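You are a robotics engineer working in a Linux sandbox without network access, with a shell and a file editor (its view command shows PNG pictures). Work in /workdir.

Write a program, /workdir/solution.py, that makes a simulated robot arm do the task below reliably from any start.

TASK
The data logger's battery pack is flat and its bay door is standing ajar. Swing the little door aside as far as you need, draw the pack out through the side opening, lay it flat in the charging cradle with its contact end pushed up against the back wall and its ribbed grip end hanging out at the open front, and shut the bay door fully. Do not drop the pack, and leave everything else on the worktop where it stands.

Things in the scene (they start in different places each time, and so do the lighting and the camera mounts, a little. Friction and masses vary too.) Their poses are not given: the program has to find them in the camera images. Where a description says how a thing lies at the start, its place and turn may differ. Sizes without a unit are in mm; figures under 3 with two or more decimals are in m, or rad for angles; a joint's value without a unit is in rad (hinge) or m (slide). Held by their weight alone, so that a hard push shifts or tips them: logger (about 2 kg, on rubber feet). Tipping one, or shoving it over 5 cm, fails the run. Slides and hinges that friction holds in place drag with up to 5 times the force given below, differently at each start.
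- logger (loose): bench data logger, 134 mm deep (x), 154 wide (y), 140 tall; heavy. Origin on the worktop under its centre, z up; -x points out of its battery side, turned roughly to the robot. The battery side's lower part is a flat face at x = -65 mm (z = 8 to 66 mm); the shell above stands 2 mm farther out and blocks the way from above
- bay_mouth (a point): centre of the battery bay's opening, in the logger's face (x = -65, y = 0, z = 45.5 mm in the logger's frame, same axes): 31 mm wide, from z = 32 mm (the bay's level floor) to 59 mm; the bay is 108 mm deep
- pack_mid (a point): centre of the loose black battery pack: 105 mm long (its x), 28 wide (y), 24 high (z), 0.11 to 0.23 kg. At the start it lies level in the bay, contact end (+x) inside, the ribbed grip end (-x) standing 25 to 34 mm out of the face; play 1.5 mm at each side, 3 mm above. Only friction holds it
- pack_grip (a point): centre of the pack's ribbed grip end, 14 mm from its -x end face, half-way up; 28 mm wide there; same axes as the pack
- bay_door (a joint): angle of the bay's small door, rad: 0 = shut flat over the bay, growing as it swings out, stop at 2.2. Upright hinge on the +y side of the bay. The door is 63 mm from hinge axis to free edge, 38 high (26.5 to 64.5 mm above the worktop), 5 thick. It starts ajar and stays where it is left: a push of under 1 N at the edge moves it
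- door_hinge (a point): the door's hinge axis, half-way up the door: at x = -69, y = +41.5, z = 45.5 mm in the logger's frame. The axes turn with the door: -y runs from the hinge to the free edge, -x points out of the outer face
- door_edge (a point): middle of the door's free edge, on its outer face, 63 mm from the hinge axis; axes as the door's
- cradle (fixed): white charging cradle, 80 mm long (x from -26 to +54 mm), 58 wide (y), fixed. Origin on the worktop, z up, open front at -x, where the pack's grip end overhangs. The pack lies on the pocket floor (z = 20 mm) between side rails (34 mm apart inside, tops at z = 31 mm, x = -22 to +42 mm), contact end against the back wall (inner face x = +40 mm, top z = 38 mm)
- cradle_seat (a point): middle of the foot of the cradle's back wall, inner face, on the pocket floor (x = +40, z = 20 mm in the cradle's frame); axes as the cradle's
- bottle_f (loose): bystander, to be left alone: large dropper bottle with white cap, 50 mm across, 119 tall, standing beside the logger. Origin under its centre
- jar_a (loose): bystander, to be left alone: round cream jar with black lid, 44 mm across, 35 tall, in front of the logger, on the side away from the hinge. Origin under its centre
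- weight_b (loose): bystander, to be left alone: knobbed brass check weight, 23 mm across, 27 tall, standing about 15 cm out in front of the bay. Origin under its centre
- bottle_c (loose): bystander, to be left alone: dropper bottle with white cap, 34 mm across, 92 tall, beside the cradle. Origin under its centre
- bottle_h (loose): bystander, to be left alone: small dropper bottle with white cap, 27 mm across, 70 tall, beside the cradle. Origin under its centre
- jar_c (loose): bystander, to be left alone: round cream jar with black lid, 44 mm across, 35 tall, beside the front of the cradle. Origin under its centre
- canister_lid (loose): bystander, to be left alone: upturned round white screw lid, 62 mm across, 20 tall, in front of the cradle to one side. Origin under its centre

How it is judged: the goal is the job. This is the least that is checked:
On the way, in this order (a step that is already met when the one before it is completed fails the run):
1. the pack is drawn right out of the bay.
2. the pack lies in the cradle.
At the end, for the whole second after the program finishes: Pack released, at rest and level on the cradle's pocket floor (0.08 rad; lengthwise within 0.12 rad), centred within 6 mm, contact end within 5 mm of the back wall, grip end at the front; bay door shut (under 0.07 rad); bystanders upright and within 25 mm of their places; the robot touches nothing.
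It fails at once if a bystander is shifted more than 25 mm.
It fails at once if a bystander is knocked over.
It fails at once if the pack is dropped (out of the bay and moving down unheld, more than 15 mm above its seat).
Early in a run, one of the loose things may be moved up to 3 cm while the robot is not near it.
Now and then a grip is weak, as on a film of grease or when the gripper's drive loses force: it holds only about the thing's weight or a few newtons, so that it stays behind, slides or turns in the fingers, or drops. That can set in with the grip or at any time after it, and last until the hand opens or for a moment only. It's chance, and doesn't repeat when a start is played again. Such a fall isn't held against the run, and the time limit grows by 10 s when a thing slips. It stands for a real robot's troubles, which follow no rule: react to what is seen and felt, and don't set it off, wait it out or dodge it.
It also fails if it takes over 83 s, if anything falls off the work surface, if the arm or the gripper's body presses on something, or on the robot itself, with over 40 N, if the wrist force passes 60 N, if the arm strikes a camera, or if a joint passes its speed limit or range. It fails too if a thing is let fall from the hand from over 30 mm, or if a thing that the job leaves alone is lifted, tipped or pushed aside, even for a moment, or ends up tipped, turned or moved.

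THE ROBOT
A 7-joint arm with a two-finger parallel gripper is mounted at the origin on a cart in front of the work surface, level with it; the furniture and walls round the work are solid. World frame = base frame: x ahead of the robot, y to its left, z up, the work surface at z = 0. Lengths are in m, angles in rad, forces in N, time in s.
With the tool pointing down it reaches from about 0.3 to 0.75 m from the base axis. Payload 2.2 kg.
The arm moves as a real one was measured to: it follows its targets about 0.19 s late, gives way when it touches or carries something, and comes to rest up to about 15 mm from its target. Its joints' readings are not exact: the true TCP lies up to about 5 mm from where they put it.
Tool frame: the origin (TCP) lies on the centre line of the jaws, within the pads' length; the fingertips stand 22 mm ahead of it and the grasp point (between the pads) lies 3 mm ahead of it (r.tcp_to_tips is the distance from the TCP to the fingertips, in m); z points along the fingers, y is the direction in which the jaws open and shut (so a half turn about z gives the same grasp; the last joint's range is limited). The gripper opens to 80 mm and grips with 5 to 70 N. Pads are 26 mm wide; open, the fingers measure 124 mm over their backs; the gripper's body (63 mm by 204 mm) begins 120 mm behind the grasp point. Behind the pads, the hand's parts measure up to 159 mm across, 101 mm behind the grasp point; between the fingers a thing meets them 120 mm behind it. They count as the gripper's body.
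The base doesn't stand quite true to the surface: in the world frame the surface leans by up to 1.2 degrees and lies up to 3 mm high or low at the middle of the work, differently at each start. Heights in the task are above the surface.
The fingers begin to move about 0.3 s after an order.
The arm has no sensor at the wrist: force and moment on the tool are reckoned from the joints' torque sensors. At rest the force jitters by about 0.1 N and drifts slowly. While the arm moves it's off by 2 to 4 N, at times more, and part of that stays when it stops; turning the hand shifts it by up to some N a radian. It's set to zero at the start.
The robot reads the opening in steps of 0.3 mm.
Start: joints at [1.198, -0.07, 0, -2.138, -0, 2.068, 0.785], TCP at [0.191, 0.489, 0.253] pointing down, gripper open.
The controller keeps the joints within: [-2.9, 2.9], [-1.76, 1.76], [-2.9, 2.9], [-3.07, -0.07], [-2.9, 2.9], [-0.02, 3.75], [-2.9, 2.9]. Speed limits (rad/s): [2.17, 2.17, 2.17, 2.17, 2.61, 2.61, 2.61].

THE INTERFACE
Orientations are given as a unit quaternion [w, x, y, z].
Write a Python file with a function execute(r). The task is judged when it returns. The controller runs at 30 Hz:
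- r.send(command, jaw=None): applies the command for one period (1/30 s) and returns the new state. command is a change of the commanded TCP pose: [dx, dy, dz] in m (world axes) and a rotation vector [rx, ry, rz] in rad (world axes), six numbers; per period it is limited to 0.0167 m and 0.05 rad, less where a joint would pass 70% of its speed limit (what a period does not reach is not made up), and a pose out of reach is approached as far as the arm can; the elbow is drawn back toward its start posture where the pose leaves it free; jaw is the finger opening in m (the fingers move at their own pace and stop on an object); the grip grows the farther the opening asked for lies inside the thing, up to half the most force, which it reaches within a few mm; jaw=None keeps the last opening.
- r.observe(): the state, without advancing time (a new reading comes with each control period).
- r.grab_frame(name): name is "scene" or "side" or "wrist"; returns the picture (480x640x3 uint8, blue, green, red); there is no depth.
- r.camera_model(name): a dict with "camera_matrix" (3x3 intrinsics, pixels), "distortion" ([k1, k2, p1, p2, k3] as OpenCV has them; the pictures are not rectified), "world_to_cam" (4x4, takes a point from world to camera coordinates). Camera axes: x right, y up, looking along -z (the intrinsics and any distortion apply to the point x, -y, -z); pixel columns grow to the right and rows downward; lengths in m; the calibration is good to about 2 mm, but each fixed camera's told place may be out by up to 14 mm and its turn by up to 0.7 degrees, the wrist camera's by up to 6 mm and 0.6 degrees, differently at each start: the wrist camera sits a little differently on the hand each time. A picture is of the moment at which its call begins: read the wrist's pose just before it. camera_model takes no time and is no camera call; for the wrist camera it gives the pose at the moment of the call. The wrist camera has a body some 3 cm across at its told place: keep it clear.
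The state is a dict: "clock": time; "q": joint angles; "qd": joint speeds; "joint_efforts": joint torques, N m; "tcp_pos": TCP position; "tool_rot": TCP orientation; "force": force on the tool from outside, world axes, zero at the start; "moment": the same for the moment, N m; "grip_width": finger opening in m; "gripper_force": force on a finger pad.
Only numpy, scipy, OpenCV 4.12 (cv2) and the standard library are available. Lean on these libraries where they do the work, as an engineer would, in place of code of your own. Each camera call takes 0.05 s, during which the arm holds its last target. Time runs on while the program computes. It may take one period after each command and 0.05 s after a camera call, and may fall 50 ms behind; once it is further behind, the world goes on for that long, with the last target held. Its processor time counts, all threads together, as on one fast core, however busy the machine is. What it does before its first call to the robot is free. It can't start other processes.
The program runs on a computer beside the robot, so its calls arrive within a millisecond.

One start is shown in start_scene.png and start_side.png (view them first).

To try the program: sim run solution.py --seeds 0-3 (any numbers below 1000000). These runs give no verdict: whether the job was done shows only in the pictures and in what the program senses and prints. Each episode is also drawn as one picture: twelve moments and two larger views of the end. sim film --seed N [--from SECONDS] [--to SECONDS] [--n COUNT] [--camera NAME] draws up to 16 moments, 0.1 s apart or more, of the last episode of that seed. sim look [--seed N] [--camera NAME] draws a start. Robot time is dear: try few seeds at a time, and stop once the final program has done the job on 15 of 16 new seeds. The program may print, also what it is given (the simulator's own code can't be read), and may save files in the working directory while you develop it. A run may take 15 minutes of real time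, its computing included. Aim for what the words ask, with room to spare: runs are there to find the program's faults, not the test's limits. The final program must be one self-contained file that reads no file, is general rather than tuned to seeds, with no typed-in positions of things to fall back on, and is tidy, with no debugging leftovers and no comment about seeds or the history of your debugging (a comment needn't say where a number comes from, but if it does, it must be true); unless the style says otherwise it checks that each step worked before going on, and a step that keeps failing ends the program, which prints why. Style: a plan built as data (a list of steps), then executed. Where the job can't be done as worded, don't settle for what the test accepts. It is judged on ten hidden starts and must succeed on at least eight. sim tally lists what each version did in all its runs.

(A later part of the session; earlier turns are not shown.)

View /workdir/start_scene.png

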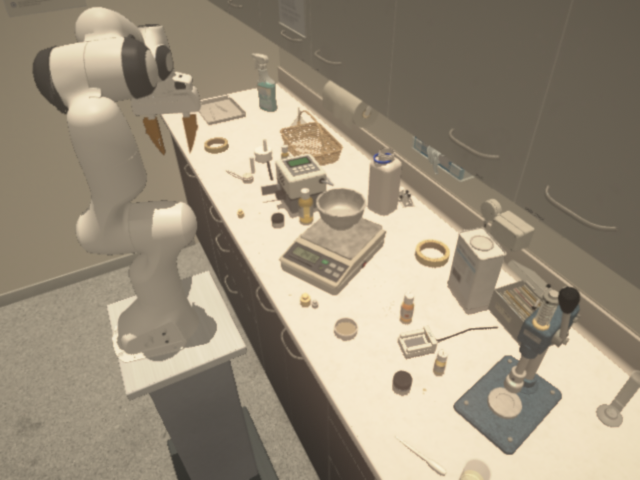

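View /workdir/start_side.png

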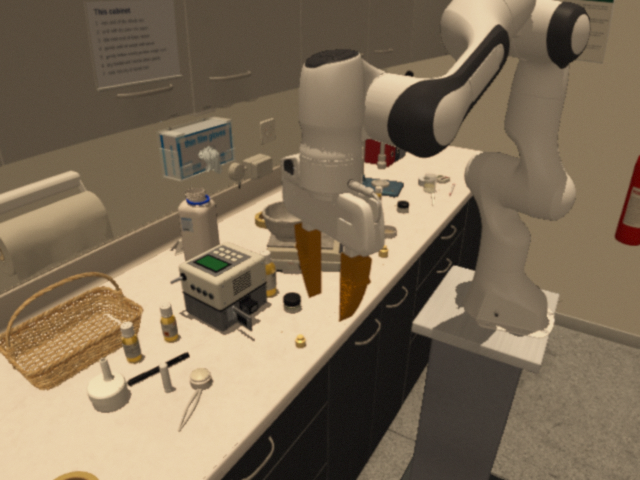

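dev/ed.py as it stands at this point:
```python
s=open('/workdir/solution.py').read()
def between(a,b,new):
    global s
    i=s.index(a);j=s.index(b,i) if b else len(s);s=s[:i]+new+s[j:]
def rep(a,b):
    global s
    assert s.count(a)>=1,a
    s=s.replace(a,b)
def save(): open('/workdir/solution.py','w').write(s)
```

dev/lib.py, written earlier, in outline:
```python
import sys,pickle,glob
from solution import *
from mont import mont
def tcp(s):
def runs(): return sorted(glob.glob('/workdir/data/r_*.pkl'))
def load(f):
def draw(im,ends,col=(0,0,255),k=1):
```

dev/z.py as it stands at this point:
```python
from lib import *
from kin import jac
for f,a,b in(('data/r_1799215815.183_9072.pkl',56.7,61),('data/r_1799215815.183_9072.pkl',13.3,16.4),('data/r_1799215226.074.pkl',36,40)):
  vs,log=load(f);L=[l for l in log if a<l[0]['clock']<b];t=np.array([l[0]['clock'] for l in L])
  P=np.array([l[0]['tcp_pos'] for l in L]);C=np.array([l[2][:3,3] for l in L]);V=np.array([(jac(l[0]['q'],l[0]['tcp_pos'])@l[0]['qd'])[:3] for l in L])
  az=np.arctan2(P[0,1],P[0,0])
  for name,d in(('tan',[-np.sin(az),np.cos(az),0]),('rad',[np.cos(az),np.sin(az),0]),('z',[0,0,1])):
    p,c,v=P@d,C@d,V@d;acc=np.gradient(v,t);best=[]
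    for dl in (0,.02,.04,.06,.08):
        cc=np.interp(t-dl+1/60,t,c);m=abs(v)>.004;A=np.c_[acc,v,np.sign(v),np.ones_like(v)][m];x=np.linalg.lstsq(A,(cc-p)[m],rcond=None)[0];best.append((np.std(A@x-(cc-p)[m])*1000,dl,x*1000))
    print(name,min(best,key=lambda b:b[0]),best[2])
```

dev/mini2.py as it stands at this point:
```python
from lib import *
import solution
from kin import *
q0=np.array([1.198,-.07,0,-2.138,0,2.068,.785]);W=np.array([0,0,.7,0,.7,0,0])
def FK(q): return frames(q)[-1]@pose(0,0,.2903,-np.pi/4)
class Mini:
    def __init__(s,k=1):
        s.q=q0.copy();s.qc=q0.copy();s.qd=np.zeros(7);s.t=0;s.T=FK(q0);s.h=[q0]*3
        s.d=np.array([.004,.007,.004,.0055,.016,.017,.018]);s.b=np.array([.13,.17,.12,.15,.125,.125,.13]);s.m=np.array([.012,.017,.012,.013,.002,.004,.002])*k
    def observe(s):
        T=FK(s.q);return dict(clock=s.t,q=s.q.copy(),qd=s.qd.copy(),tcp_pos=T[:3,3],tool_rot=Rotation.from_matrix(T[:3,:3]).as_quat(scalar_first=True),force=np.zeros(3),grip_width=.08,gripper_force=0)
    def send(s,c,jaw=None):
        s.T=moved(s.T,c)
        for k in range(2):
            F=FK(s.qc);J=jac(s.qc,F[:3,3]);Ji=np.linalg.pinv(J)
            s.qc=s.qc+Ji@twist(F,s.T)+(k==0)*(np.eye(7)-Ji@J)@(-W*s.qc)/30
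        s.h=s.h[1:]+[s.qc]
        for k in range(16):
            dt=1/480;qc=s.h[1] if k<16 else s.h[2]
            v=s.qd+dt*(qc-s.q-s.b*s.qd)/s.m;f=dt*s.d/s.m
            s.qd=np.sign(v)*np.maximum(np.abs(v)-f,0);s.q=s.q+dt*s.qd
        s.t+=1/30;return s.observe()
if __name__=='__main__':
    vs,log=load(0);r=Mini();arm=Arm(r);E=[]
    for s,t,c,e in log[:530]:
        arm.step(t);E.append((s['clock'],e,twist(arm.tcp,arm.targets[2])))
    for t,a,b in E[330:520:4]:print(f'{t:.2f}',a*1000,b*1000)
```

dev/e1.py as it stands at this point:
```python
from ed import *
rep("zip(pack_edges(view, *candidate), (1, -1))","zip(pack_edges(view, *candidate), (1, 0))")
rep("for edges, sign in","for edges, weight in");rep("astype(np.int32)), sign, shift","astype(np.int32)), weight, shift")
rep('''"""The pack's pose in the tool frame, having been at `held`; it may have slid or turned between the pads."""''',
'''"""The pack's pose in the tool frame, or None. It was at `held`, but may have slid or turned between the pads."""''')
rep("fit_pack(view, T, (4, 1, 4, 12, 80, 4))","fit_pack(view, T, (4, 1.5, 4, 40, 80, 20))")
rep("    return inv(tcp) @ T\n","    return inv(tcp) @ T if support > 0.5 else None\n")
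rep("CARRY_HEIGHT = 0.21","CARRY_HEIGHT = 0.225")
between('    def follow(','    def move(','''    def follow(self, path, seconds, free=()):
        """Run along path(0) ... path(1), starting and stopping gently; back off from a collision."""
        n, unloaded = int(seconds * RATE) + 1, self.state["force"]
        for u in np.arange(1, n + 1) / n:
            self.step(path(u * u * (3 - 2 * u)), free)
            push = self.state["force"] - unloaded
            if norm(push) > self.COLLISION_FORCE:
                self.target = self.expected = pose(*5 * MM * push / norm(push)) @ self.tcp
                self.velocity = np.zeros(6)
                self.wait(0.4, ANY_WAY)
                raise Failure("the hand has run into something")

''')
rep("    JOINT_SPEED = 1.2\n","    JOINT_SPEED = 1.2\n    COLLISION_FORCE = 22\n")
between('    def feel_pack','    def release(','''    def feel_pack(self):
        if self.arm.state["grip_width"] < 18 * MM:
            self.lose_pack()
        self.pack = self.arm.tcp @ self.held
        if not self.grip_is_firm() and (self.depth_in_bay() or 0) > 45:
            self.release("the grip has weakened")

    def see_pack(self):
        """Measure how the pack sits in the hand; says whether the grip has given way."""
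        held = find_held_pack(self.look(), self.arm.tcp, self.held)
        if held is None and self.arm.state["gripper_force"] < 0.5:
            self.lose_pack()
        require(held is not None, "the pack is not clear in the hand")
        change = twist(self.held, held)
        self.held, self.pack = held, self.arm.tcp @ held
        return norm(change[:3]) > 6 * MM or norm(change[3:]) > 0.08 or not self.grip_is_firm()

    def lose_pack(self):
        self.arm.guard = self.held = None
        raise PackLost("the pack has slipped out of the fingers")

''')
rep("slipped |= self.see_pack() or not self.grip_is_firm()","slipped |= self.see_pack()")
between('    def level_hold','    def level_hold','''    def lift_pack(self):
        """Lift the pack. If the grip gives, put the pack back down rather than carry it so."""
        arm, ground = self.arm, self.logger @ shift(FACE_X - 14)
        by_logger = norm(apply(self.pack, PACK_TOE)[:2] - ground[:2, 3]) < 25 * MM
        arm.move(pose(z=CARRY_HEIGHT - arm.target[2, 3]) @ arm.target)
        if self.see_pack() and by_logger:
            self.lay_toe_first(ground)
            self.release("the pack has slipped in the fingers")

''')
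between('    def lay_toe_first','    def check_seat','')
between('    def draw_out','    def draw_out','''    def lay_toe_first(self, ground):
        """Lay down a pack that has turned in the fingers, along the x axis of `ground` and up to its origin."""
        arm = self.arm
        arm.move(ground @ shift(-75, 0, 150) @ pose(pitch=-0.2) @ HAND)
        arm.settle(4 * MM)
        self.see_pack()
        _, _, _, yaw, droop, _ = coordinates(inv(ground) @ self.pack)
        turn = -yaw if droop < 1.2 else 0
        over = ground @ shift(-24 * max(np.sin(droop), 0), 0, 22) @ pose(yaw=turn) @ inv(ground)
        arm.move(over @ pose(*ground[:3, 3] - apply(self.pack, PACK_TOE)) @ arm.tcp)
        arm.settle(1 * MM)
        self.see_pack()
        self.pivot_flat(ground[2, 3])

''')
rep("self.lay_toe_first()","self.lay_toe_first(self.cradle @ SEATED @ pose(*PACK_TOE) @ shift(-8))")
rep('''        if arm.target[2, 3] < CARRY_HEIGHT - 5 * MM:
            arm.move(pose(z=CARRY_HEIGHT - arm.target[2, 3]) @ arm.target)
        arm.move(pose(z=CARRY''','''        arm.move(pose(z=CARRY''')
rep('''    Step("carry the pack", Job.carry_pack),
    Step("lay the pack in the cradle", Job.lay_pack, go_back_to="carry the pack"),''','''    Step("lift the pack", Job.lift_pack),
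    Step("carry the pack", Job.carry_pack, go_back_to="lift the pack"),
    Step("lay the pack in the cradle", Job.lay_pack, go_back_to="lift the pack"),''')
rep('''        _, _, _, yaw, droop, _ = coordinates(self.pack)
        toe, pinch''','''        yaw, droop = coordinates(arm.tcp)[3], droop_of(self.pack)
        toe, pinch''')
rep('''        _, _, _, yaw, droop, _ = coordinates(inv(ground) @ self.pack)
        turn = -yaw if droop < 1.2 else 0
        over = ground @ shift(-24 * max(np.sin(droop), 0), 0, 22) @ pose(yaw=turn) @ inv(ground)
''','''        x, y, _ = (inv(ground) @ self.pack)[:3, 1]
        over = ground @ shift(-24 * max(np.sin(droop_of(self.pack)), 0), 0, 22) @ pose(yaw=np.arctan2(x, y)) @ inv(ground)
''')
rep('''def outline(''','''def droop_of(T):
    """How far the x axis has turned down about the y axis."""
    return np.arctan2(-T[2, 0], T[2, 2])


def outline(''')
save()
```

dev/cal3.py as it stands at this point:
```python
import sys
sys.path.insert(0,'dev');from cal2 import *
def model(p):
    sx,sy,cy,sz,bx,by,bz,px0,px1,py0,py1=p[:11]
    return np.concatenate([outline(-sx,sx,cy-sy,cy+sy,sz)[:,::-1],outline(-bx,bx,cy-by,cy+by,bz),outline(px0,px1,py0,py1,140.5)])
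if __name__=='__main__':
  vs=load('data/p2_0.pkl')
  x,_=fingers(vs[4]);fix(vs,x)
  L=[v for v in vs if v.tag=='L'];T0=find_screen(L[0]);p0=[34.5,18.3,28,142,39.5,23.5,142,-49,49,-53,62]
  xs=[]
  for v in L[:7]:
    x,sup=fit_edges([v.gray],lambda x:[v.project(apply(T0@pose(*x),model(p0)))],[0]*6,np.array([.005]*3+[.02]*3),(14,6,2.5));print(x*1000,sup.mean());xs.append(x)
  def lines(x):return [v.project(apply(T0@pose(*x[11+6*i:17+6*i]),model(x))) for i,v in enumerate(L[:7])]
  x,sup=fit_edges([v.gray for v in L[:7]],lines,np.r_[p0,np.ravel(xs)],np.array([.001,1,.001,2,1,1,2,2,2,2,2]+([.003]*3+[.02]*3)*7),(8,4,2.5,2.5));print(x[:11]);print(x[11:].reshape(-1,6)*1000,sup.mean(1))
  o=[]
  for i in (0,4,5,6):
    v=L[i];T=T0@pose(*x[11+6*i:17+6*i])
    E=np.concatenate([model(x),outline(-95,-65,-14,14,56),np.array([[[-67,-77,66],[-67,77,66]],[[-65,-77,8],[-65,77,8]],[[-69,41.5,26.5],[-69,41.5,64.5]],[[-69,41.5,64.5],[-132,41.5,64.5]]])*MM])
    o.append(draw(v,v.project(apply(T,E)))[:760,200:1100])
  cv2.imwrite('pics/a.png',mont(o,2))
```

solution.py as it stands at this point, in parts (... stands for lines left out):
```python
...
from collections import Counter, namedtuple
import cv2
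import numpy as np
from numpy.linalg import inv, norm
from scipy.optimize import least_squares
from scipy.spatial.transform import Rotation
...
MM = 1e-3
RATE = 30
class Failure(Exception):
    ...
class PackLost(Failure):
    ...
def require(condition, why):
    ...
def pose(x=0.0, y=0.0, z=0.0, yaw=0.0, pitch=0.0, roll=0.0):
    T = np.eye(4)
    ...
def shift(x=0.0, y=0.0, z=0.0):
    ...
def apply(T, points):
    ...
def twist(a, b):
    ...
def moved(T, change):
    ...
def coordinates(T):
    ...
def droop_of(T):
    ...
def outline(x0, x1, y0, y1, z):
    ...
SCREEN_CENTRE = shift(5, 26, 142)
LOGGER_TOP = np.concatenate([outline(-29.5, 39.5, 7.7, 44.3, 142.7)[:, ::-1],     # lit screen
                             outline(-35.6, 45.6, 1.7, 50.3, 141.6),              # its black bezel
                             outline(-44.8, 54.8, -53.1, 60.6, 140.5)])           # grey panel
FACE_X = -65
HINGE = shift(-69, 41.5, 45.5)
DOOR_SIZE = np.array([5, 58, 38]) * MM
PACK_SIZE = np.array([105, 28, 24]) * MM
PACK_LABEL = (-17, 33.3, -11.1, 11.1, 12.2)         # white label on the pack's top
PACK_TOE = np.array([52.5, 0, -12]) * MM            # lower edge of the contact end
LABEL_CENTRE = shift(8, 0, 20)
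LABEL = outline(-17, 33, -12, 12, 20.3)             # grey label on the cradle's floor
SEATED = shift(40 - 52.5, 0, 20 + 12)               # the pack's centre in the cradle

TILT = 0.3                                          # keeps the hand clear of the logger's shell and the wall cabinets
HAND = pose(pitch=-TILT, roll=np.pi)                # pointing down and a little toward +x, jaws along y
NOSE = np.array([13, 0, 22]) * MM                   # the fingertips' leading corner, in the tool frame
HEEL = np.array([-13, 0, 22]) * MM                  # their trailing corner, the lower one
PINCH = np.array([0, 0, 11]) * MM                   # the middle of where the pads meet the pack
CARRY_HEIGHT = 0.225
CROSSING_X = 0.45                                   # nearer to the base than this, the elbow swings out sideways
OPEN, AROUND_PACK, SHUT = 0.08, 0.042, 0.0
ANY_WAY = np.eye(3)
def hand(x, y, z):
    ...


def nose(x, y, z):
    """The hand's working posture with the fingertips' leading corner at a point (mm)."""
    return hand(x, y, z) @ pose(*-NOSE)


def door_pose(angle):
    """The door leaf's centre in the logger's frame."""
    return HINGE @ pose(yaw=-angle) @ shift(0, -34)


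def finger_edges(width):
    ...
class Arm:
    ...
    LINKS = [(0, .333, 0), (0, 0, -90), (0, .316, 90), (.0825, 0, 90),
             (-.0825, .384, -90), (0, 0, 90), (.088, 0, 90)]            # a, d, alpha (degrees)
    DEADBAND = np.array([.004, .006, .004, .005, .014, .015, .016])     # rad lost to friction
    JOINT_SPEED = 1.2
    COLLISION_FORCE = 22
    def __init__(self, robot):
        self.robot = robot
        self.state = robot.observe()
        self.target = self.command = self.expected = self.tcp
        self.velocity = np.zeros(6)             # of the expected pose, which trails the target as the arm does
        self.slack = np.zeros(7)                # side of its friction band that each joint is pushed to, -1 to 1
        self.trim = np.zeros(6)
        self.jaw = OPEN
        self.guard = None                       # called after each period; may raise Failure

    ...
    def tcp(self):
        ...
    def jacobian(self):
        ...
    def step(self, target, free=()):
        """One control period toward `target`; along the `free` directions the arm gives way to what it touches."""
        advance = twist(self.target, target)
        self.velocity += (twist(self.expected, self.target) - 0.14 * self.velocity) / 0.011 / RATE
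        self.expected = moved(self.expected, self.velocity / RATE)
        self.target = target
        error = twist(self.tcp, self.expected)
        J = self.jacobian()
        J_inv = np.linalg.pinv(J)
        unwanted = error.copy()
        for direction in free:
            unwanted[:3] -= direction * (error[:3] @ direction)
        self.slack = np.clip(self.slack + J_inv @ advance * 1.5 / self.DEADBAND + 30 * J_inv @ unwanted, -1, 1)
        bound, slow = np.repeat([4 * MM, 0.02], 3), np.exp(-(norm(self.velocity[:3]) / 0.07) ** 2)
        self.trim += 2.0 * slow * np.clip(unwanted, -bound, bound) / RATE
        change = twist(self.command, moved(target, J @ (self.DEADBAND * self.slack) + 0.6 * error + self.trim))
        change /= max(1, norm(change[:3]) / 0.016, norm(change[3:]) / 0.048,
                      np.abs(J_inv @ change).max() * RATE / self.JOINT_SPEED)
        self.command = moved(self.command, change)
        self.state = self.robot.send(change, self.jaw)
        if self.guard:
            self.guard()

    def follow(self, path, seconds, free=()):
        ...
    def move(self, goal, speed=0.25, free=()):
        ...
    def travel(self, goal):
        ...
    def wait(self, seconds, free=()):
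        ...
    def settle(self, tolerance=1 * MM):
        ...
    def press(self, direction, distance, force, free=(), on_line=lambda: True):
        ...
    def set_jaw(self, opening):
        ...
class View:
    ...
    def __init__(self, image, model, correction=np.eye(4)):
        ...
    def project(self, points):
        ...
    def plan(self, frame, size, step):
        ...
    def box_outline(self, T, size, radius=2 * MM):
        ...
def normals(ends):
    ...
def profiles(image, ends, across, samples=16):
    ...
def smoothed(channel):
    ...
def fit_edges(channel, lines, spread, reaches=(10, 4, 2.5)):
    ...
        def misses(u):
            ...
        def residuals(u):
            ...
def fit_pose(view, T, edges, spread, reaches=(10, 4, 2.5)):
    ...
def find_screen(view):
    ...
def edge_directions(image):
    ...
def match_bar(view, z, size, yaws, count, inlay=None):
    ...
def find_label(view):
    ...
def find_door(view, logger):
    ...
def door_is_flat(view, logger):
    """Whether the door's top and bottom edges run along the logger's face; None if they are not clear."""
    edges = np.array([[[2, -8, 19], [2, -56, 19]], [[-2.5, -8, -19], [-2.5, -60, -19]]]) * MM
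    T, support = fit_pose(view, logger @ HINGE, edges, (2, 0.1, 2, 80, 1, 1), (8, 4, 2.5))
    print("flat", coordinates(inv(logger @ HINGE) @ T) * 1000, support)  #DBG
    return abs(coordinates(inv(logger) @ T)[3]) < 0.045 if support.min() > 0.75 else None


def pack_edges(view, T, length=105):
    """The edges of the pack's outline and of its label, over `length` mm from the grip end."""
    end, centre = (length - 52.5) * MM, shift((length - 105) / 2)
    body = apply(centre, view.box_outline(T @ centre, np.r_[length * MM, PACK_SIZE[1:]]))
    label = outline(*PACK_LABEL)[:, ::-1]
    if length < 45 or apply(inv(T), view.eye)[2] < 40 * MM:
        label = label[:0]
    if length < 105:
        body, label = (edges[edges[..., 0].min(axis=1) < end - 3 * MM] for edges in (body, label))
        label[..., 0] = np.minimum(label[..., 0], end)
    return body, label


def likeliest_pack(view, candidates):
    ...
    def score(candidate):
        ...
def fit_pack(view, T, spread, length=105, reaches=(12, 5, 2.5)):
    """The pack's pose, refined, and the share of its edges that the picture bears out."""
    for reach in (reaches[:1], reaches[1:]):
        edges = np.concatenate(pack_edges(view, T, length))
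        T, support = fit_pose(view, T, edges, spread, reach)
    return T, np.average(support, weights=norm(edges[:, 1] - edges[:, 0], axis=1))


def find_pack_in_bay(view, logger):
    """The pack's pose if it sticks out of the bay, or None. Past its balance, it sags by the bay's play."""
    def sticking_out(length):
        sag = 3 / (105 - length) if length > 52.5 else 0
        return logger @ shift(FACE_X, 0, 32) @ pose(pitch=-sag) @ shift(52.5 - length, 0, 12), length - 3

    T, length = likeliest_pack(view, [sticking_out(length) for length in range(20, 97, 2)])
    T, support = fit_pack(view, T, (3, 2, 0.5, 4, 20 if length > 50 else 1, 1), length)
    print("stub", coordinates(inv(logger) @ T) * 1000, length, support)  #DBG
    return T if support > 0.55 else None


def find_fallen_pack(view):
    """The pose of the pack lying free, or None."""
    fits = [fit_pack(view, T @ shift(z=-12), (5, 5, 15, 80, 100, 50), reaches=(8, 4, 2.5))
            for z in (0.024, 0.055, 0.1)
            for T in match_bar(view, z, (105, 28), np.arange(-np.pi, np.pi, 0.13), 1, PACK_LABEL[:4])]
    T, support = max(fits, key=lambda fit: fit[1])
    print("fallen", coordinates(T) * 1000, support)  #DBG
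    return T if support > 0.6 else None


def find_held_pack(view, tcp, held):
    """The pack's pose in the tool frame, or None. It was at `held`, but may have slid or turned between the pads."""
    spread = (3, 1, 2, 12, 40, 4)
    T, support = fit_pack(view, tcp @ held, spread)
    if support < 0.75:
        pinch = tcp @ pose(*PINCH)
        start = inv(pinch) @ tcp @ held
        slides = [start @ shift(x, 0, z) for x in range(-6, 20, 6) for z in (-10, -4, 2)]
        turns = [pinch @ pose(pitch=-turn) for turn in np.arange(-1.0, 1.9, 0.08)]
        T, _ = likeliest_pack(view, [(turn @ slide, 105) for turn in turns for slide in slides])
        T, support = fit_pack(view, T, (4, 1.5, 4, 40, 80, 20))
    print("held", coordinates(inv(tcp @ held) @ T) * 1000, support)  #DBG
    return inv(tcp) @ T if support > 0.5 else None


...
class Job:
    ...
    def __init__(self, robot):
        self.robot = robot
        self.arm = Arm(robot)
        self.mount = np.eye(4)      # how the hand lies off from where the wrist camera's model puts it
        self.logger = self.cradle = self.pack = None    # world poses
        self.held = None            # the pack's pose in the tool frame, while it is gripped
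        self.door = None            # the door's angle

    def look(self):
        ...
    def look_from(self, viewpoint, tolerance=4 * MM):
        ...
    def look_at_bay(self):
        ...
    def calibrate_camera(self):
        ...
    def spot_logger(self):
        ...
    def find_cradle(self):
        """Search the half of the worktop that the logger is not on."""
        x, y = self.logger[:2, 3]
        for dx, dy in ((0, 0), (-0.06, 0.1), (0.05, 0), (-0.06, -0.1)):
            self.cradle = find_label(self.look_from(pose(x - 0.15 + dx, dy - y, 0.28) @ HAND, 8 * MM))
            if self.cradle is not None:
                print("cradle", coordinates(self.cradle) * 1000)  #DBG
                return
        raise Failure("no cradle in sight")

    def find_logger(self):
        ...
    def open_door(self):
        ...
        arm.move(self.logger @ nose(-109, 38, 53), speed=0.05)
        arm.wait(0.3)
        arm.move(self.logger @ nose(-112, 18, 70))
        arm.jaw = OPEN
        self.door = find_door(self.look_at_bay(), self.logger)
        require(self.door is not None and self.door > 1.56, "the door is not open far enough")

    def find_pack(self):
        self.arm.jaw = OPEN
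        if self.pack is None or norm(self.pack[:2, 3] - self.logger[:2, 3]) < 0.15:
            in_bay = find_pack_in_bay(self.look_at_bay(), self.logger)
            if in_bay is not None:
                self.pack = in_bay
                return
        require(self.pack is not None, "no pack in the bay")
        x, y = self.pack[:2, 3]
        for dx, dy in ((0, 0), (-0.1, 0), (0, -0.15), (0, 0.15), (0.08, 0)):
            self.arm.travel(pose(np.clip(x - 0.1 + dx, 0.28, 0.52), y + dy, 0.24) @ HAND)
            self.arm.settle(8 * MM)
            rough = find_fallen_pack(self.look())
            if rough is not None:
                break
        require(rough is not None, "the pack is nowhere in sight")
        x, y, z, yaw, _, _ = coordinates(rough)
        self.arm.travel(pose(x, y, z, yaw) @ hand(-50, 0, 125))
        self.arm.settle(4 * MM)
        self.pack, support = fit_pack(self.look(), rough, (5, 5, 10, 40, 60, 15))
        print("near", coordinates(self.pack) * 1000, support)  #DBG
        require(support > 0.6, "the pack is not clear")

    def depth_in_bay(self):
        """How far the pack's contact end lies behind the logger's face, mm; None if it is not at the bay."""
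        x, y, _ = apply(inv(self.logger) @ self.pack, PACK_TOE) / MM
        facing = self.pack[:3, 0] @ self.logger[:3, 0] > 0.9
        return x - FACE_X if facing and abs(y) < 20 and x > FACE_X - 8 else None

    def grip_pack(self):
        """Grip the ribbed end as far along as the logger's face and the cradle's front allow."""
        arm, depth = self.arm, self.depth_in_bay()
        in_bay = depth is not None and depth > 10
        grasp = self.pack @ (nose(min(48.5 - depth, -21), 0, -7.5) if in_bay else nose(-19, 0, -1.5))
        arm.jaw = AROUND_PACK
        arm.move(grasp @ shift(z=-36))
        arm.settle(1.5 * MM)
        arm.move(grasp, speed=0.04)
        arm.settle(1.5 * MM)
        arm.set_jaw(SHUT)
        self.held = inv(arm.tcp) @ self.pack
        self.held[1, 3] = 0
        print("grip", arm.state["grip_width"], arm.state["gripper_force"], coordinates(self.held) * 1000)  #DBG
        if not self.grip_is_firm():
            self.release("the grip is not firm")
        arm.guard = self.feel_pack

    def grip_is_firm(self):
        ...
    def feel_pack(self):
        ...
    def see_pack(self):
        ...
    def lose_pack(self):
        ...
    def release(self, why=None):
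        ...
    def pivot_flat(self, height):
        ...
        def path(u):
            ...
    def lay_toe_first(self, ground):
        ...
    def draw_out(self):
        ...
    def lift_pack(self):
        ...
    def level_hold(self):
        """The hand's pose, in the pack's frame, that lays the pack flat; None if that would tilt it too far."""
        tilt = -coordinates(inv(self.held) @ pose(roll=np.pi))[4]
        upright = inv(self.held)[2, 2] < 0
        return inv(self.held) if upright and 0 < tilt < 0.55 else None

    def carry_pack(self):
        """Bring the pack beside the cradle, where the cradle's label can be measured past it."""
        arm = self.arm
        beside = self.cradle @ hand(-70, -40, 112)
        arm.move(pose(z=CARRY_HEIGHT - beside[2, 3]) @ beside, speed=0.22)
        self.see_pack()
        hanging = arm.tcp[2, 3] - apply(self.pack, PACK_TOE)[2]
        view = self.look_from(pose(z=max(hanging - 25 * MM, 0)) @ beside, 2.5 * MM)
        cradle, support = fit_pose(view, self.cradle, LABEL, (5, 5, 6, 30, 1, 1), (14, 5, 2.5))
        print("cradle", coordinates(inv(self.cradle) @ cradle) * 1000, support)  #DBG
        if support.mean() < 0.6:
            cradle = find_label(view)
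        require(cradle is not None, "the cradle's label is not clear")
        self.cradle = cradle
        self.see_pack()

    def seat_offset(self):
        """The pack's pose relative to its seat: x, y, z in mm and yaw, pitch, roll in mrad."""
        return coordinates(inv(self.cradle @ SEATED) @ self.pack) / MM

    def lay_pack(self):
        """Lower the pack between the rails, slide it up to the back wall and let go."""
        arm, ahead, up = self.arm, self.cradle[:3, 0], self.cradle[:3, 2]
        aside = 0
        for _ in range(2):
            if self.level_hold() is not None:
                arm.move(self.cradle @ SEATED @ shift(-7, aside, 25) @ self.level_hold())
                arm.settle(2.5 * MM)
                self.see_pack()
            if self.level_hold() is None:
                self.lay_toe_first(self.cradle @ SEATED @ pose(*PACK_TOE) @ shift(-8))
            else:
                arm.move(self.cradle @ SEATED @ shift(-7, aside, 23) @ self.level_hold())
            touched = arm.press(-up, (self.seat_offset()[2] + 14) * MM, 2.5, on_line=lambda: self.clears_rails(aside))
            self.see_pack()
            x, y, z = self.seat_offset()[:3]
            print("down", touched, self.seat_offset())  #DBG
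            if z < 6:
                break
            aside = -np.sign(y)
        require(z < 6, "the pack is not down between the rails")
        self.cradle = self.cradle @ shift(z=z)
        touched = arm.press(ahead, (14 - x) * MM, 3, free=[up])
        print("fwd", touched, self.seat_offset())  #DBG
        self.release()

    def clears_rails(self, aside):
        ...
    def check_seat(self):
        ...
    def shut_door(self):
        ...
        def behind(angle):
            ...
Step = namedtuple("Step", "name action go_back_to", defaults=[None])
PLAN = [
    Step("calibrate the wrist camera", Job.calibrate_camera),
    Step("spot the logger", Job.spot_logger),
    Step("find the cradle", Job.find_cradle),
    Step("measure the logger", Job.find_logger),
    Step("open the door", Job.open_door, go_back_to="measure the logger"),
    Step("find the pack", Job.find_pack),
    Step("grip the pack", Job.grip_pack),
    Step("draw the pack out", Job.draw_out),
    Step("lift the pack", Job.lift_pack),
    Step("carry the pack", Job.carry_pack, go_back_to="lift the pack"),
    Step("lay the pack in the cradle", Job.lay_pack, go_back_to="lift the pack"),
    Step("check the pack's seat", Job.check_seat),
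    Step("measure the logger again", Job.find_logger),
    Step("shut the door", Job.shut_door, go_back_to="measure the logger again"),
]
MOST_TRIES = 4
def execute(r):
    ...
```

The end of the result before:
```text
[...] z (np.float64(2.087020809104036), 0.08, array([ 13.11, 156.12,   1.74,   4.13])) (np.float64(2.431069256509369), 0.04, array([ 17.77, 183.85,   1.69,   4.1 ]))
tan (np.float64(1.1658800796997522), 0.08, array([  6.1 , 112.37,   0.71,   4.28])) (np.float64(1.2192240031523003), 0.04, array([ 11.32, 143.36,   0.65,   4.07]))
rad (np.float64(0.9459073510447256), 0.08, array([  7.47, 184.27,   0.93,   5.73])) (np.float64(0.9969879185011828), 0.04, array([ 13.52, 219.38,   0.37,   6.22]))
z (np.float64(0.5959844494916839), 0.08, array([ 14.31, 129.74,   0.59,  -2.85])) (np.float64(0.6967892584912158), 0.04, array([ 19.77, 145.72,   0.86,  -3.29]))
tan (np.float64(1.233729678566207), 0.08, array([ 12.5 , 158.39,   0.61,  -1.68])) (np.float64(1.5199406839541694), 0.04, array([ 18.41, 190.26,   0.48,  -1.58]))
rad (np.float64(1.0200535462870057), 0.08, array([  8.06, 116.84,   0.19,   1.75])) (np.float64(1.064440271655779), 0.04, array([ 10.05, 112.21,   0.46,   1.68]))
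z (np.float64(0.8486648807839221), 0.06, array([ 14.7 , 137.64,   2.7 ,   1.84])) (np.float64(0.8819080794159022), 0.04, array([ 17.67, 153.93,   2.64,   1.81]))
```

```bash
cd /workdir; python3 - <<'E'
s=open('dev/mini2.py').read()
s=s.replace("qc=s.h[1] if k<16 else s.h[2]","qc=s.h[0] if k<10 else s.h[1]").replace("[.13,.17,.12,.15,.125,.125,.13]","[.10,.15,.10,.135,.11,.11,.115]").replace("[.012,.017,.012,.013,.002,.004,.002]","[.011,.013,.011,.009,.001,.002,.001]")
open('dev/mini2.py','w').write(s)
E
cat > dev/tune.py <<'E'
from mini2 import *
from multiprocessing import Pool
class A2(Arm):
    def __init__(s,r,P):
        super().__init__(r);s.P=P;s.E=[];s.before=s.target
    def step(self,target,free=()):
        Kp,Ki,Kz,nul,Kd=self.P
        advance=twist(self.target,target)
        self.velocity+=(twist(self.expected,self.before)-0.125*self.velocity)/0.009/RATE
        self.expected=moved(self.expected,self.velocity/RATE);self.before=self.target;self.target=target
        error=twist(self.tcp,self.expected);self.E.append(error)
        J=self.jacobian();Ji=np.linalg.pinv(J)
        dq=Ji@advance+nul*(np.eye(7)-Ji@J)@(-W*self.state['q'])/RATE
        self.slack=np.clip(self.slack+dq*1.5/self.DEADBAND+Kz*Ji@error,-1,1)
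        bound=np.repeat([4*MM,.02],3);slow=np.exp(-(norm(self.velocity[:3])/.07)**2)
        self.trim+=slow*np.clip(error,-bound,bound)*Ki/RATE
        change=twist(self.command,moved(target,J@(self.DEADBAND*self.slack)+Kp*error+self.trim+Kd*(self.velocity-J@self.state['qd'])))
        self.command=moved(self.command,change);self.state=self.robot.send(change,None)
def trial(P,k):
    a=A2(Mini(k),P);L=pose(.52,-.32,0,-.2);out=[]
    for i,g in enumerate([(-70,-40,225),(-70,-40,112),(-60,0,70),(-60,0,45),(-50,0,45),(-70,0,105),(-89,0,54)]):
        if i==2:a.trim+=[.002,-.002,.002,.01,0,.01]
        a.E=[];a.move(L@hand(*g),.015 if i in(3,4) else .25);n=len(a.E);a.wait(1.2);E=np.array(a.E)*1000
        e=norm(E[:,:3],axis=1);out.append([e[:n].max(),abs(E[:n,1]).max(),e[n+9],e[n+15:].max(),e[-1],norm(E[-1,3:])])
    return np.mean(out[1:],0)
def both(P): return P,trial(P,1),trial(P,1.4)
for r in Pool(4).map(both,[(.6,2,30,0,0),(.6,2,30,1,0),(.3,2,30,1,0),(.3,2,15,1,0),(.3,1.5,20,1,.04),(.6,2,20,1,.06),(.3,2,20,1,.08),(0,2,20,1,.04),(.6,2,30,1,.1),(1,2.5,20,1,.12),(.4,2,30,1,.06),(.4,2.5,15,1,.06)]): print(*r)
E
python3 dev/tune.py
```

```text
(0.6, 2, 30, 0, 0) [5.42 2.35 1.83 1.88 0.92 1.96] [6.79 3.33 2.62 2.91 1.84 2.73]
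(0.6, 2, 30, 1, 0) [5.37 2.05 1.71 1.67 0.91 1.57] [6.6  2.64 2.39 1.79 1.11 1.85]
(0.3, 2, 30, 1, 0) [6.02 2.19 1.93 2.01 1.11 1.89] [7.4  2.78 2.85 2.42 1.31 2.2 ]
(0.3, 2, 15, 1, 0) [6.11 2.29 1.99 2.28 0.85 1.8 ] [7.38 2.93 3.12 2.82 1.56 2.81]
(0.3, 1.5, 20, 1, 0.04) [5.84 2.03 1.64 1.79 0.75 1.51] [6.93 2.61 2.63 2.27 1.08 1.82]
(0.6, 2, 20, 1, 0.06) [4.84 1.81 1.44 1.8  0.56 1.  ] [5.84 2.33 2.32 1.98 0.78 1.38]
(0.3, 2, 20, 1, 0.08) [5.36 1.87 1.39 1.77 0.68 1.08] [6.36 2.44 2.35 2.25 0.77 1.46]
(0, 2, 20, 1, 0.04) [6.83 2.24 1.84 2.07 0.89 1.47] [7.95 2.94 2.99 2.96 1.3  2.55]
(0.6, 2, 30, 1, 0.1) [4.57 1.68 1.23 1.55 0.44 0.73] [5.36 2.12 2.08 1.67 0.57 1.07]
(1, 2.5, 20, 1, 0.12) [3.89 1.54 1.19 1.57 0.39 0.85] [4.62 1.94 1.95 1.58 0.35 0.87]
(0.4, 2, 30, 1, 0.06) [5.19 1.87 1.46 1.72 0.54 0.95] [6.13 2.37 2.4  1.96 0.89 1.55]
(0.4, 2.5, 15, 1, 0.06) [5.21 1.98 1.68 2.08 0.62 1.21] [6.23 2.55 2.71 2.48 0.96 1.91]
```

```bash
cd /workdir; cat > dev/e1.py <<'E'
from ed import *
rep("self.target = self.command = self.expected = self.tcp","self.target = self.last_target = self.expected = self.command = self.tcp")
rep("self.target = self.expected = pose(*5","self.target = self.last_target = self.expected = pose(*5")
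rep("    JOINT_SPEED = 1.2\n","    ELBOW_PULL = np.array([0, 0, 0.7, 0, 0.7, 0, 0])                    # 1/s: the controller draws these joints to 0\n    JOINT_SPEED = 1.2\n")
between("        advance = twist(self.target, target)","        change /= max(","""        advance = twist(self.target, target)
        self.velocity += (twist(self.expected, self.last_target) - 0.125 * self.velocity) / 0.009 / RATE
        self.expected = moved(self.expected, self.velocity / RATE)
        self.last_target, self.target = self.target, target
        error = twist(self.tcp, self.expected)
        unwanted = error.copy()
        for direction in free:
            unwanted[:3] -= direction * (error[:3] @ direction)

        J = self.jacobian()
        J_inv = np.linalg.pinv(J)
        joint_advance = J_inv @ advance - (np.eye(7) - J_inv @ J) @ (self.ELBOW_PULL * self.state["q"]) / RATE
        self.slack = np.clip(self.slack + 1.5 * joint_advance / self.DEADBAND + 20 * J_inv @ unwanted, -1, 1)
        bound, slow = np.repeat([4 * MM, 0.02], 3), np.exp(-(norm(self.velocity[:3]) / 0.07) ** 2)
        self.trim += 2.0 * slow * np.clip(unwanted, -bound, bound) / RATE
        feedback = 0.65 * error + 0.07 * (self.velocity - J @ self.state["qd"]) + self.trim

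        change = twist(self.command, moved(target, J @ (self.DEADBAND * self.slack) + feedback))
""")
between("def hand(","def door_pose",'''def hand(x, y, z, tilt=TILT):
    """The hand with its TCP at a point (mm), pointing down and by `tilt` toward +x; the jaws close along y."""
    return shift(x, y, z) @ pose(pitch=-tilt, roll=np.pi)


def nose(x, y, z, tilt=TILT):
    """The same, placed by the fingertips' leading corner."""
    return hand(x, y, z, tilt) @ pose(*-NOSE)


''')
between("HAND = pose","NOSE =","")
rep("pose(x - 0.15 + dx, dy - y, 0.28) @ HAND","pose(x + dx, dy - y) @ hand(-150, 0, 280)")
rep("ground @ shift(-75, 0, 150) @ pose(pitch=-0.2) @ HAND","ground @ hand(-75, 0, 150, tilt=0.5)")
rep("PACK_TOE = ","PACK_TAB = (-5, 5, -9, 9, 52.6)                     # grey tab on its grip end, in that face's frame\nPACK_TOE = ")
between("def pack_edges","def find_pack_in_bay",'''def pack_edges(view, T, length=105, least_slant=0.2):
    """The edges of the pack's outline and of its light patches, over `length` mm from the grip end.

    Patches that the camera sees at less than `least_slant` are left out."""
    end, centre = (length - 52.5) * MM, shift((length - 105) / 2)
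    groups = [apply(centre, view.box_outline(T @ centre, np.r_[length * MM, PACK_SIZE[1:]]))]
    for face, patch in ((np.eye(4), PACK_LABEL), (pose(pitch=-np.pi / 2), PACK_TAB)):
        eye = apply(inv(T @ face), view.eye) - [0, 0, patch[4] * MM]
        if eye[2] > norm(eye) * (least_slant if patch is PACK_LABEL else 0.7):
            groups.append(apply(face, outline(*patch)[:, ::-1]))
    if length < 105:
        groups = [np.minimum(edges[edges[..., 0].min(axis=1) < end - 6 * MM], [end, 1, 1]) for edges in groups]
    return [edges for edges in groups if len(edges)]


def likeliest_pack(view, candidates):
    """Of (pose, length in sight) pairs, the one that covers the most black and the least else."""
    small = cv2.resize(view.image, None, fx=0.25, fy=0.25, interpolation=cv2.INTER_AREA)
    gray = cv2.cvtColor(small, cv2.COLOR_BGR2GRAY)
    bright = np.percentile(gray[:70], 80)
    black = np.clip((0.38 * bright - gray) / (0.1 * bright), -1, 1)
    black[cv2.cvtColor(small, cv2.COLOR_BGR2HSV)[..., 1] > 130] = -0.3      # the fingers, which may hide it

    def score(candidate):
        mask = np.zeros(gray.shape, np.float32)
        for i, edges in enumerate(pack_edges(view, *candidate, least_slant=0)):
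            points = (view.project(apply(candidate[0], edges)).reshape(-1, 2) - 1.5) * 4
            cv2.fillConvexPoly(mask, cv2.convexHull(points.astype(np.int32)), float(i == 0), shift=4)
        return (mask * black).sum()

    return max(candidates, key=score)


def fit_pack(view, T, spread, length=105, reaches=(12, 5, 2.5)):
    """The pack's pose, refined, and the share of its edges that the picture bears out."""
    for reach in (reaches[:1], reaches[1:]):
        edges = np.concatenate(pack_edges(view, T, length))
        T, support = fit_pose(view, T, edges, spread, reach)
    ends = view.project(apply(T, edges))
    return T, np.average(support, weights=norm(ends[:, 1] - ends[:, 0], axis=1))


''')
between("def find_held_pack","\n\n# ---",'''def find_held_pack(view, tcp, grasp):
    """The pack's pose in the tool frame, or None. Gripped at `grasp`, it may since have slid or turned between the pads."""
    T, support = fit_pack(view, tcp @ grasp, (3, 1, 2, 12, 40, 4))
    if support < 0.75:
        pinch = tcp @ pose(*PINCH)
        slides = [inv(pinch) @ tcp @ grasp @ shift(x, 0, z) for x in range(-6, 20, 6) for z in (-10, -4, 2)]
        turns = [pinch @ pose(pitch=-droop) for droop in np.arange(-0.4, 2.1, 0.08)]
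        T, _ = likeliest_pack(view, [(turn @ slide, 105) for turn in turns for slide in slides])
        sideways = 40 if droop_of(T) < 0.9 else 2   # a hanging pack shows too little to tell its slant
        T, support = fit_pack(view, T, (4, 1, 4, sideways, 60, sideways / 3))
    print("held", twist(grasp, inv(tcp) @ T) * 1000, support, droop_of(T))  #DBG
    return inv(tcp) @ T if support > 0.5 else None
''')
rep("        self.held = None            # the pack's pose in the tool frame, while it is gripped\n","        self.grasp = self.held = None                   # the pack's pose in the tool frame, as gripped and now\n")
rep("find_held_pack(self.look(), self.arm.tcp, self.held)","find_held_pack(self.look(), self.arm.tcp, self.grasp)")
rep("""        self.held = inv(arm.tcp) @ self.pack
        self.held[1, 3] = 0
""","""        self.grasp = self.held = inv(arm.tcp) @ self.pack
        self.grasp[1, 3] = 0                            # the jaws centre it
""")
rep("nose(-19, 0, -1.5)","nose(-17, 0, -6.5, tilt=0.1)")
rep("return inv(self.held) if upright and 0 < tilt < 0.55 else None","return inv(self.held) if 0 < tilt < 0.55 else None")
between("        tilt = -coordinates(inv(self.held)","        return inv(self.held) if","        tilt = -droop_of(inv(self.held) @ pose(roll=np.pi))\n")
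between("    def find_pack(self)","    def depth_in_bay",'''    def find_pack(self):
        """Look in the bay, then where the pack was last, then round about there."""
        arm, found = self.arm, None
        arm.jaw = OPEN
        if self.pack is None or (norm(self.pack[:2, 3] - self.logger[:2, 3]) < 0.16 and arm.target[2, 3] < 0.15):
            view = self.look_at_bay()
            found = find_pack_in_bay(view, self.logger)
            found = find_fallen_pack(view) if found is None else found
        elif self.pack[2, 3] < 0.06:
            found = find_fallen_pack(self.look_from(self.over(self.pack)))
        if found is None:
            require(self.pack is not None, "no pack in the bay")
            found = self.search_for_pack()
        self.pack = found

    @staticmethod
    def over(pack):
        return pose(*coordinates(pack)[:4]) @ hand(-40, 0, 90)

    def search_for_pack(self):
        x, y = self.pack[:2, 3]
        for dx, dy in ((0, 0), (-0.1, 0), (0, -0.15), (0, 0.15), (0.08, 0)):
            self.arm.travel(pose(np.clip(x - 0.1 + dx, 0.28, 0.52), y + dy) @ hand(0, 0, 240))
            self.arm.settle(8 * MM)
            rough = find_fallen_pack(self.look())
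            if rough is not None:
                self.arm.travel(shift(z=35) @ self.over(rough))
                self.arm.settle(4 * MM)
                pack, support = fit_pack(self.look(), rough, (5, 5, 10, 40, 60, 15))
                print("near", coordinates(pack) * 1000, support)  #DBG
                if support > 0.6:
                    return pack
        raise Failure("the pack is nowhere in sight with its label up")

''')
rep("(5, 5, 15, 80, 100, 50), reaches","(5, 5, 15, 80, 60, 15), reaches")
between("        if support.mean() < 0.6:\n            cradle","    def seat_offset",'''        if support.mean() > 0.6 and support.min() > 0.3:
            self.cradle = cradle                        # otherwise the earlier measurement stands
        self.see_pack()

''')
rep("""            if z < 6:
                break
            aside = -np.sign(y)
        require(z < 6, "the pack is not down between the rails")""","""            if abs(z) < 6:
                break
            aside = -0.5 * np.sign(y)
        require(abs(z) < 6, "the pack is not down between the rails")""")
rep("""@ shift(-8))
""","""@ shift(-12))
                self.see_pack()
""")
rep("        self.see_pack()\n        self.pivot_flat(ground","        self.see_pack()\n        self.pivot_flat(ground")
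rep("if self.level_hold() is not None:\n                arm.move(self.cradle @ SEATED @ shift(-7, aside, 25) @ self.level_hold())","if self.level_hold() is not None:\n                arm.move(self.cradle @ SEATED @ shift(min(self.seat_offset()[0], -7) if z is not None else -7, aside, 25) @ self.level_hold())") if 0 else None
save()
E
python3 dev/e1.py; cat > dev/z.py <<'E'
from lib import *
import time
o=[]
for f,a,b in(('data/r_1799215815.053_7743.pkl',25,34),('data/r_1799215815.101_83ce.pkl',21,33)):
    vs,log=load(f);g=[v.j['held'] for v in vs if v.j['held'] is not None][0]
    for v in vs:
        if a<v.s['clock']<b:
            t=time.time();h=find_held_pack(v,v.tcp,g);print(round(time.time()-t,2));im=v.image.copy()
            if h is not None: draw(im,v.project(apply(v.tcp@h,np.concatenate(pack_edges(v,v.tcp@h)))),(0,255,0))
            o.append(cv2.resize(im[20:400,200:440],None,fx=1.3,fy=1.3))
cv2.imwrite('pics/a.png',mont(o,6))
for f in runs()[1:]:
    vs,log=load(f);v=[v for v in vs if v.j['door'] is not None][0];find_pack_in_bay(v,v.j['logger'])
E
python3 dev/z.py
```

View /workdir/pics/a.png

```text
held [  -52.86     0.02    31.99    -0.27 -1587.63    -0.04] 1.0 1.5846853571973796
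0.11
held [  -52.76     0.02    31.74    -0.36 -1587.88     0.02] 0.9913185811829133 1.5860263020675638
0.11
held [  -51.57     0.      32.4     -1.43 -1562.56     0.73] 0.8226634111315316 1.363567008078733
0.11
held [  -52.93    -0.06    32.23    -0.48 -1587.6      0.07] 0.9913186186165814 1.3860816702841554
0.11
held [  -6.25   -0.06    9.66    1.41 -260.21    1.82] 0.9843164523453829 0.06018331715041674
0.11
held [ -2.7   -0.59  -1.12   2.69  15.35 -12.69] 0.9522865017032384 -0.023172938561901685
0.01
held [ -2.7   -0.57  -1.1    4.07  12.68 -12.91] 0.9204852946114144 -0.032451064679711865
0.01
held [  -50.05    -0.04    40.56     4.94 -1395.09    -3.48] 0.6869318746656604 1.3873121620704023
0.11
held [  -50.1     -0.06    40.56     5.11 -1395.86    -3.6 ] 0.6825929537447445 1.3949395925812482
0.11
held [  -50.05    -0.05    40.43     5.13 -1395.77    -3.62] 0.6872243668987889 1.3947139918645803
0.1
held [  -50.07    -0.06    40.56     4.99 -1395.4     -3.47] 0.6761747070074196 1.3874000916482063
0.11
held [  -50.07    -0.02    40.49     4.9  -1396.15    -3.45] 0.6780829443510844 1.3855797539656267
0.11
held [  -50.08    -0.05    40.61     5.14 -1395.06    -3.59] 0.6822224213750244 1.396860800770872
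0.11
held [  -50.16    -0.05    40.72     4.92 -1395.69    -3.52] 0.6778007369827876 1.3961845939689563
0.11
held [  -50.16     0.02    40.8      3.7  -1394.7     -2.71] 0.6808033184131795 1.192436109462921
0.11
stub [-40.65   1.02  44.5   -1.23   0.2    0.09] 25 0.9799896349545204
stub [-43.21   1.87  44.12  -0.65   0.18   0.07] 27 0.9805144879808122
stub [-47.89   1.46  44.6   -1.16   0.24   0.16] 29 1.0
stub [-40.8    0.37  45.33   0.56   0.04  -0.14] 25 0.8680232668011256
stub [-44.43   1.08  45.56  -1.27   0.03   0.02] 29 0.9007506329198585
stub [-35.82   2.04  45.39   1.21   0.1    0.03] 21 0.8620968623220538
stub [-48.04   1.39  44.79  -0.15   0.29   0.03] 31 0.9793698830464879
stub [-43.08   1.5   44.52   2.3    0.22  -0.05] 27 0.980820822903642
stub [-41.84   2.67  45.38   2.26   0.04  -0.12] 25 0.9184552247623996
stub [-48.3    1.55  44.57  -1.03   0.35   0.11] 31 0.9587276212035375
stub [-41.     0.39  45.42   1.1    0.07  -0.07] 25 0.9280778766459868
stub [-36.16   1.52  45.64   1.17   0.12  -0.04] 21 0.9436666819058134
stub [-40.89   1.85  44.73  -0.63   0.19   0.07] 25 1.0
stub [-42.63   0.6   44.53   1.26   0.15  -0.03] 27 1.0
stub [-40.94   1.99  44.56   3.63   0.13  -0.19] 25 0.963054233042893
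stub [-39.63   1.46  44.83  -0.92   0.21   0.08] 23 0.8904476639703549
stub [-39.75   1.27  44.5   -0.33   0.15   0.1 ] 23 0.947062464012741
stub [-43.63   2.    44.47   0.48   0.21   0.08] 27 0.9611860459482067
stub [-39.3    2.24  45.19   0.45   0.19  -0.11] 23 1.0
stub [-39.63   1.9   45.69   0.95   0.08   0.01] 23 0.8942812144810821
stub [-45.25   1.93  44.15  -0.27   0.16  -0.01] 29 1.0
stub [-41.51   1.81  44.44   0.05   0.2    0.08] 25 1.0
stub [-44.56   1.64  44.24  -1.5    0.25   0.06] 29 1.0
stub [-37.73   1.02  45.4    2.6    0.12  -0.13] 23 0.8928650054455217
stub [-41.21   1.62  44.6   -0.19   0.15  -0.13] 25 0.9601635375769687
stub [-43.61   0.96  44.7    0.67   0.1   -0.07] 27 0.9615241246777235
```

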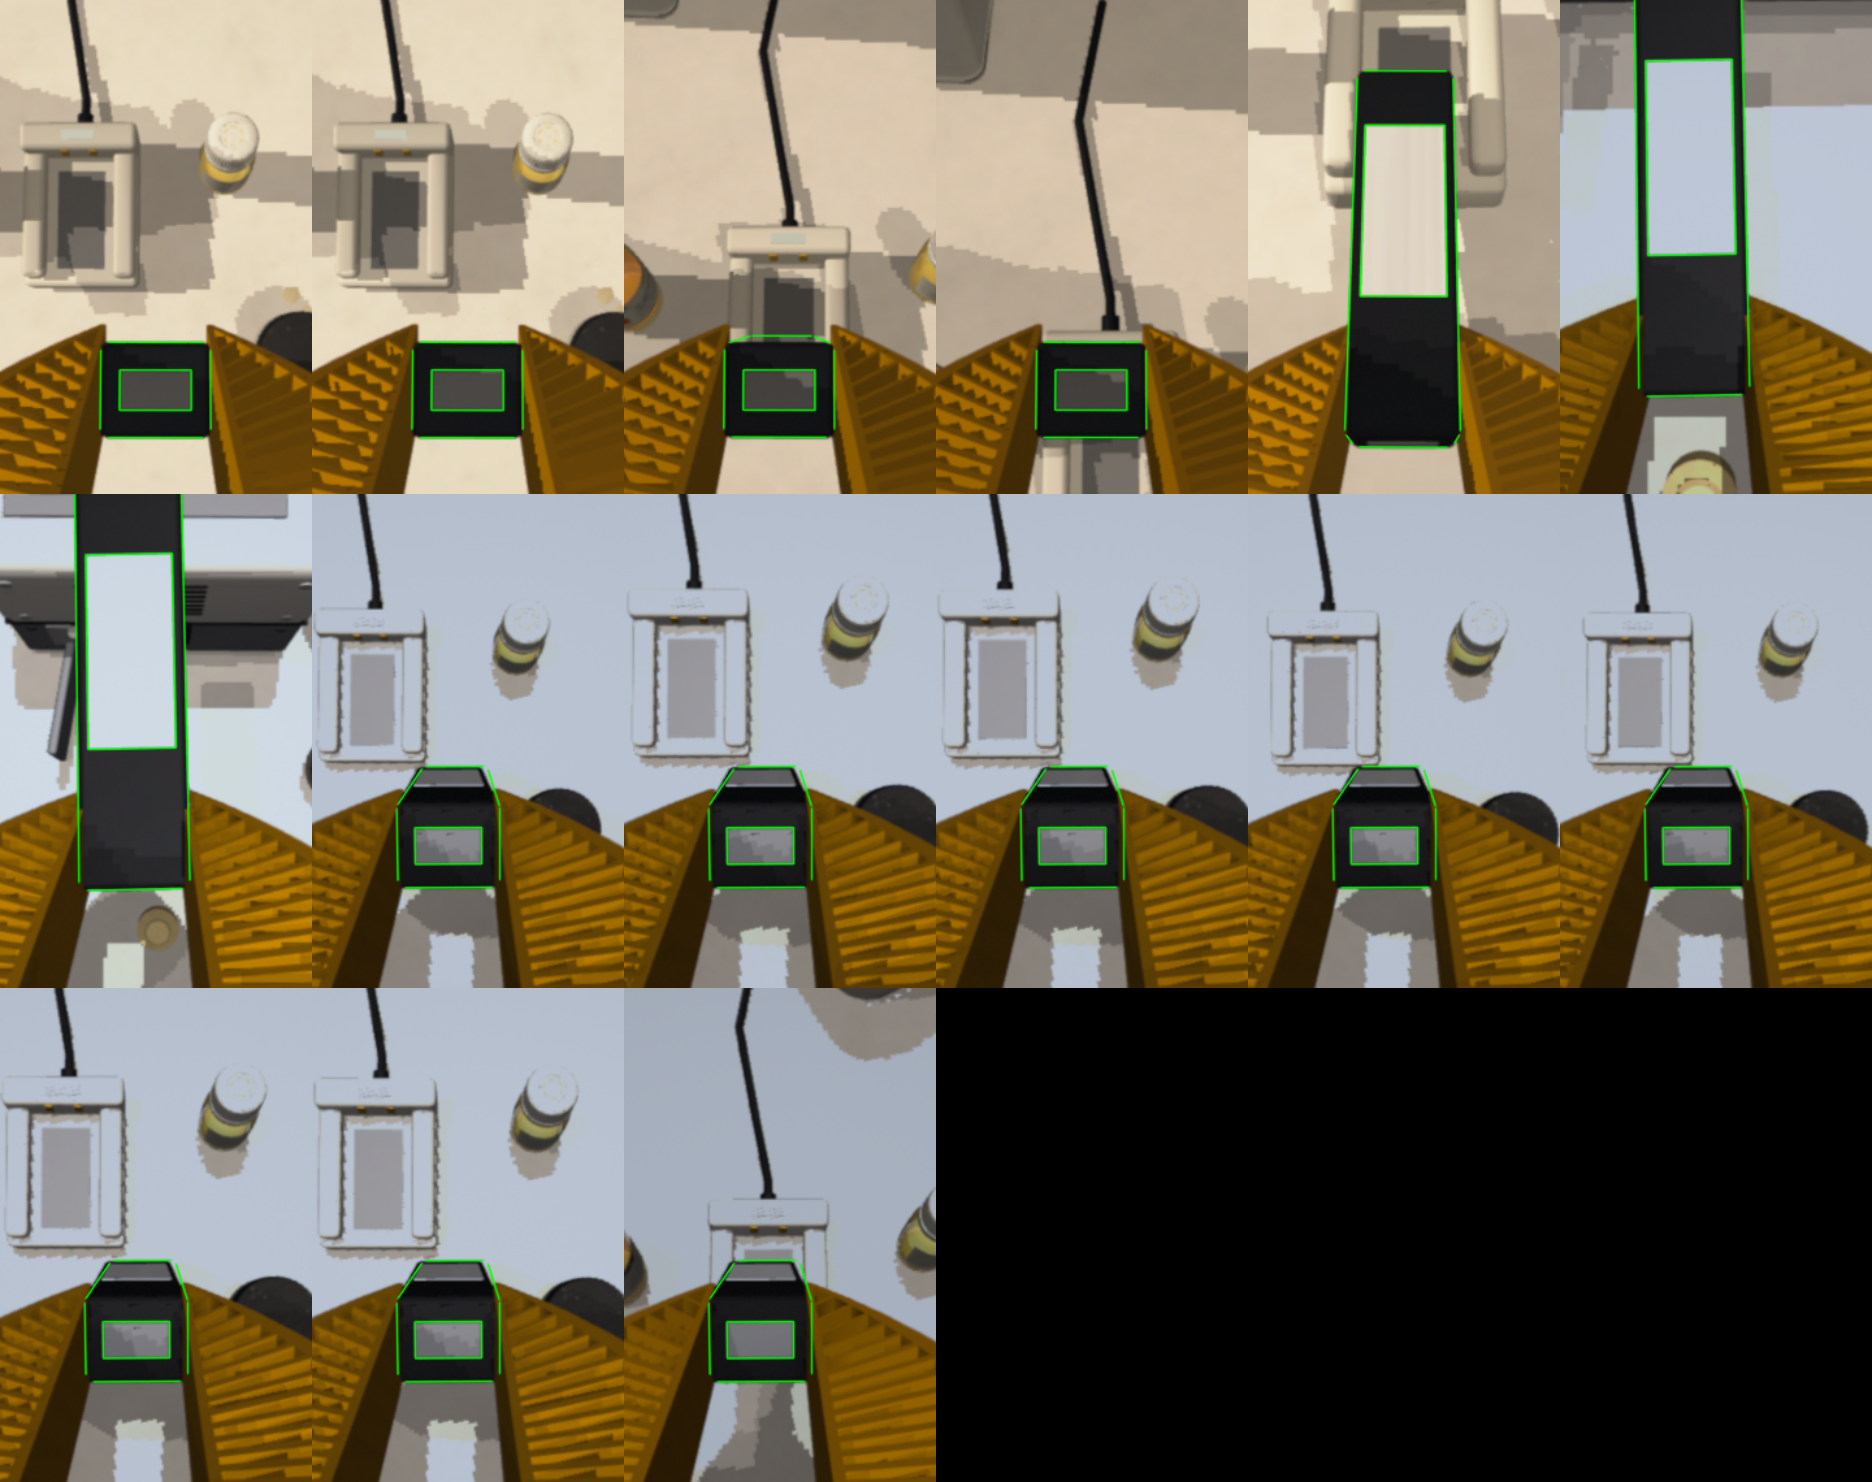

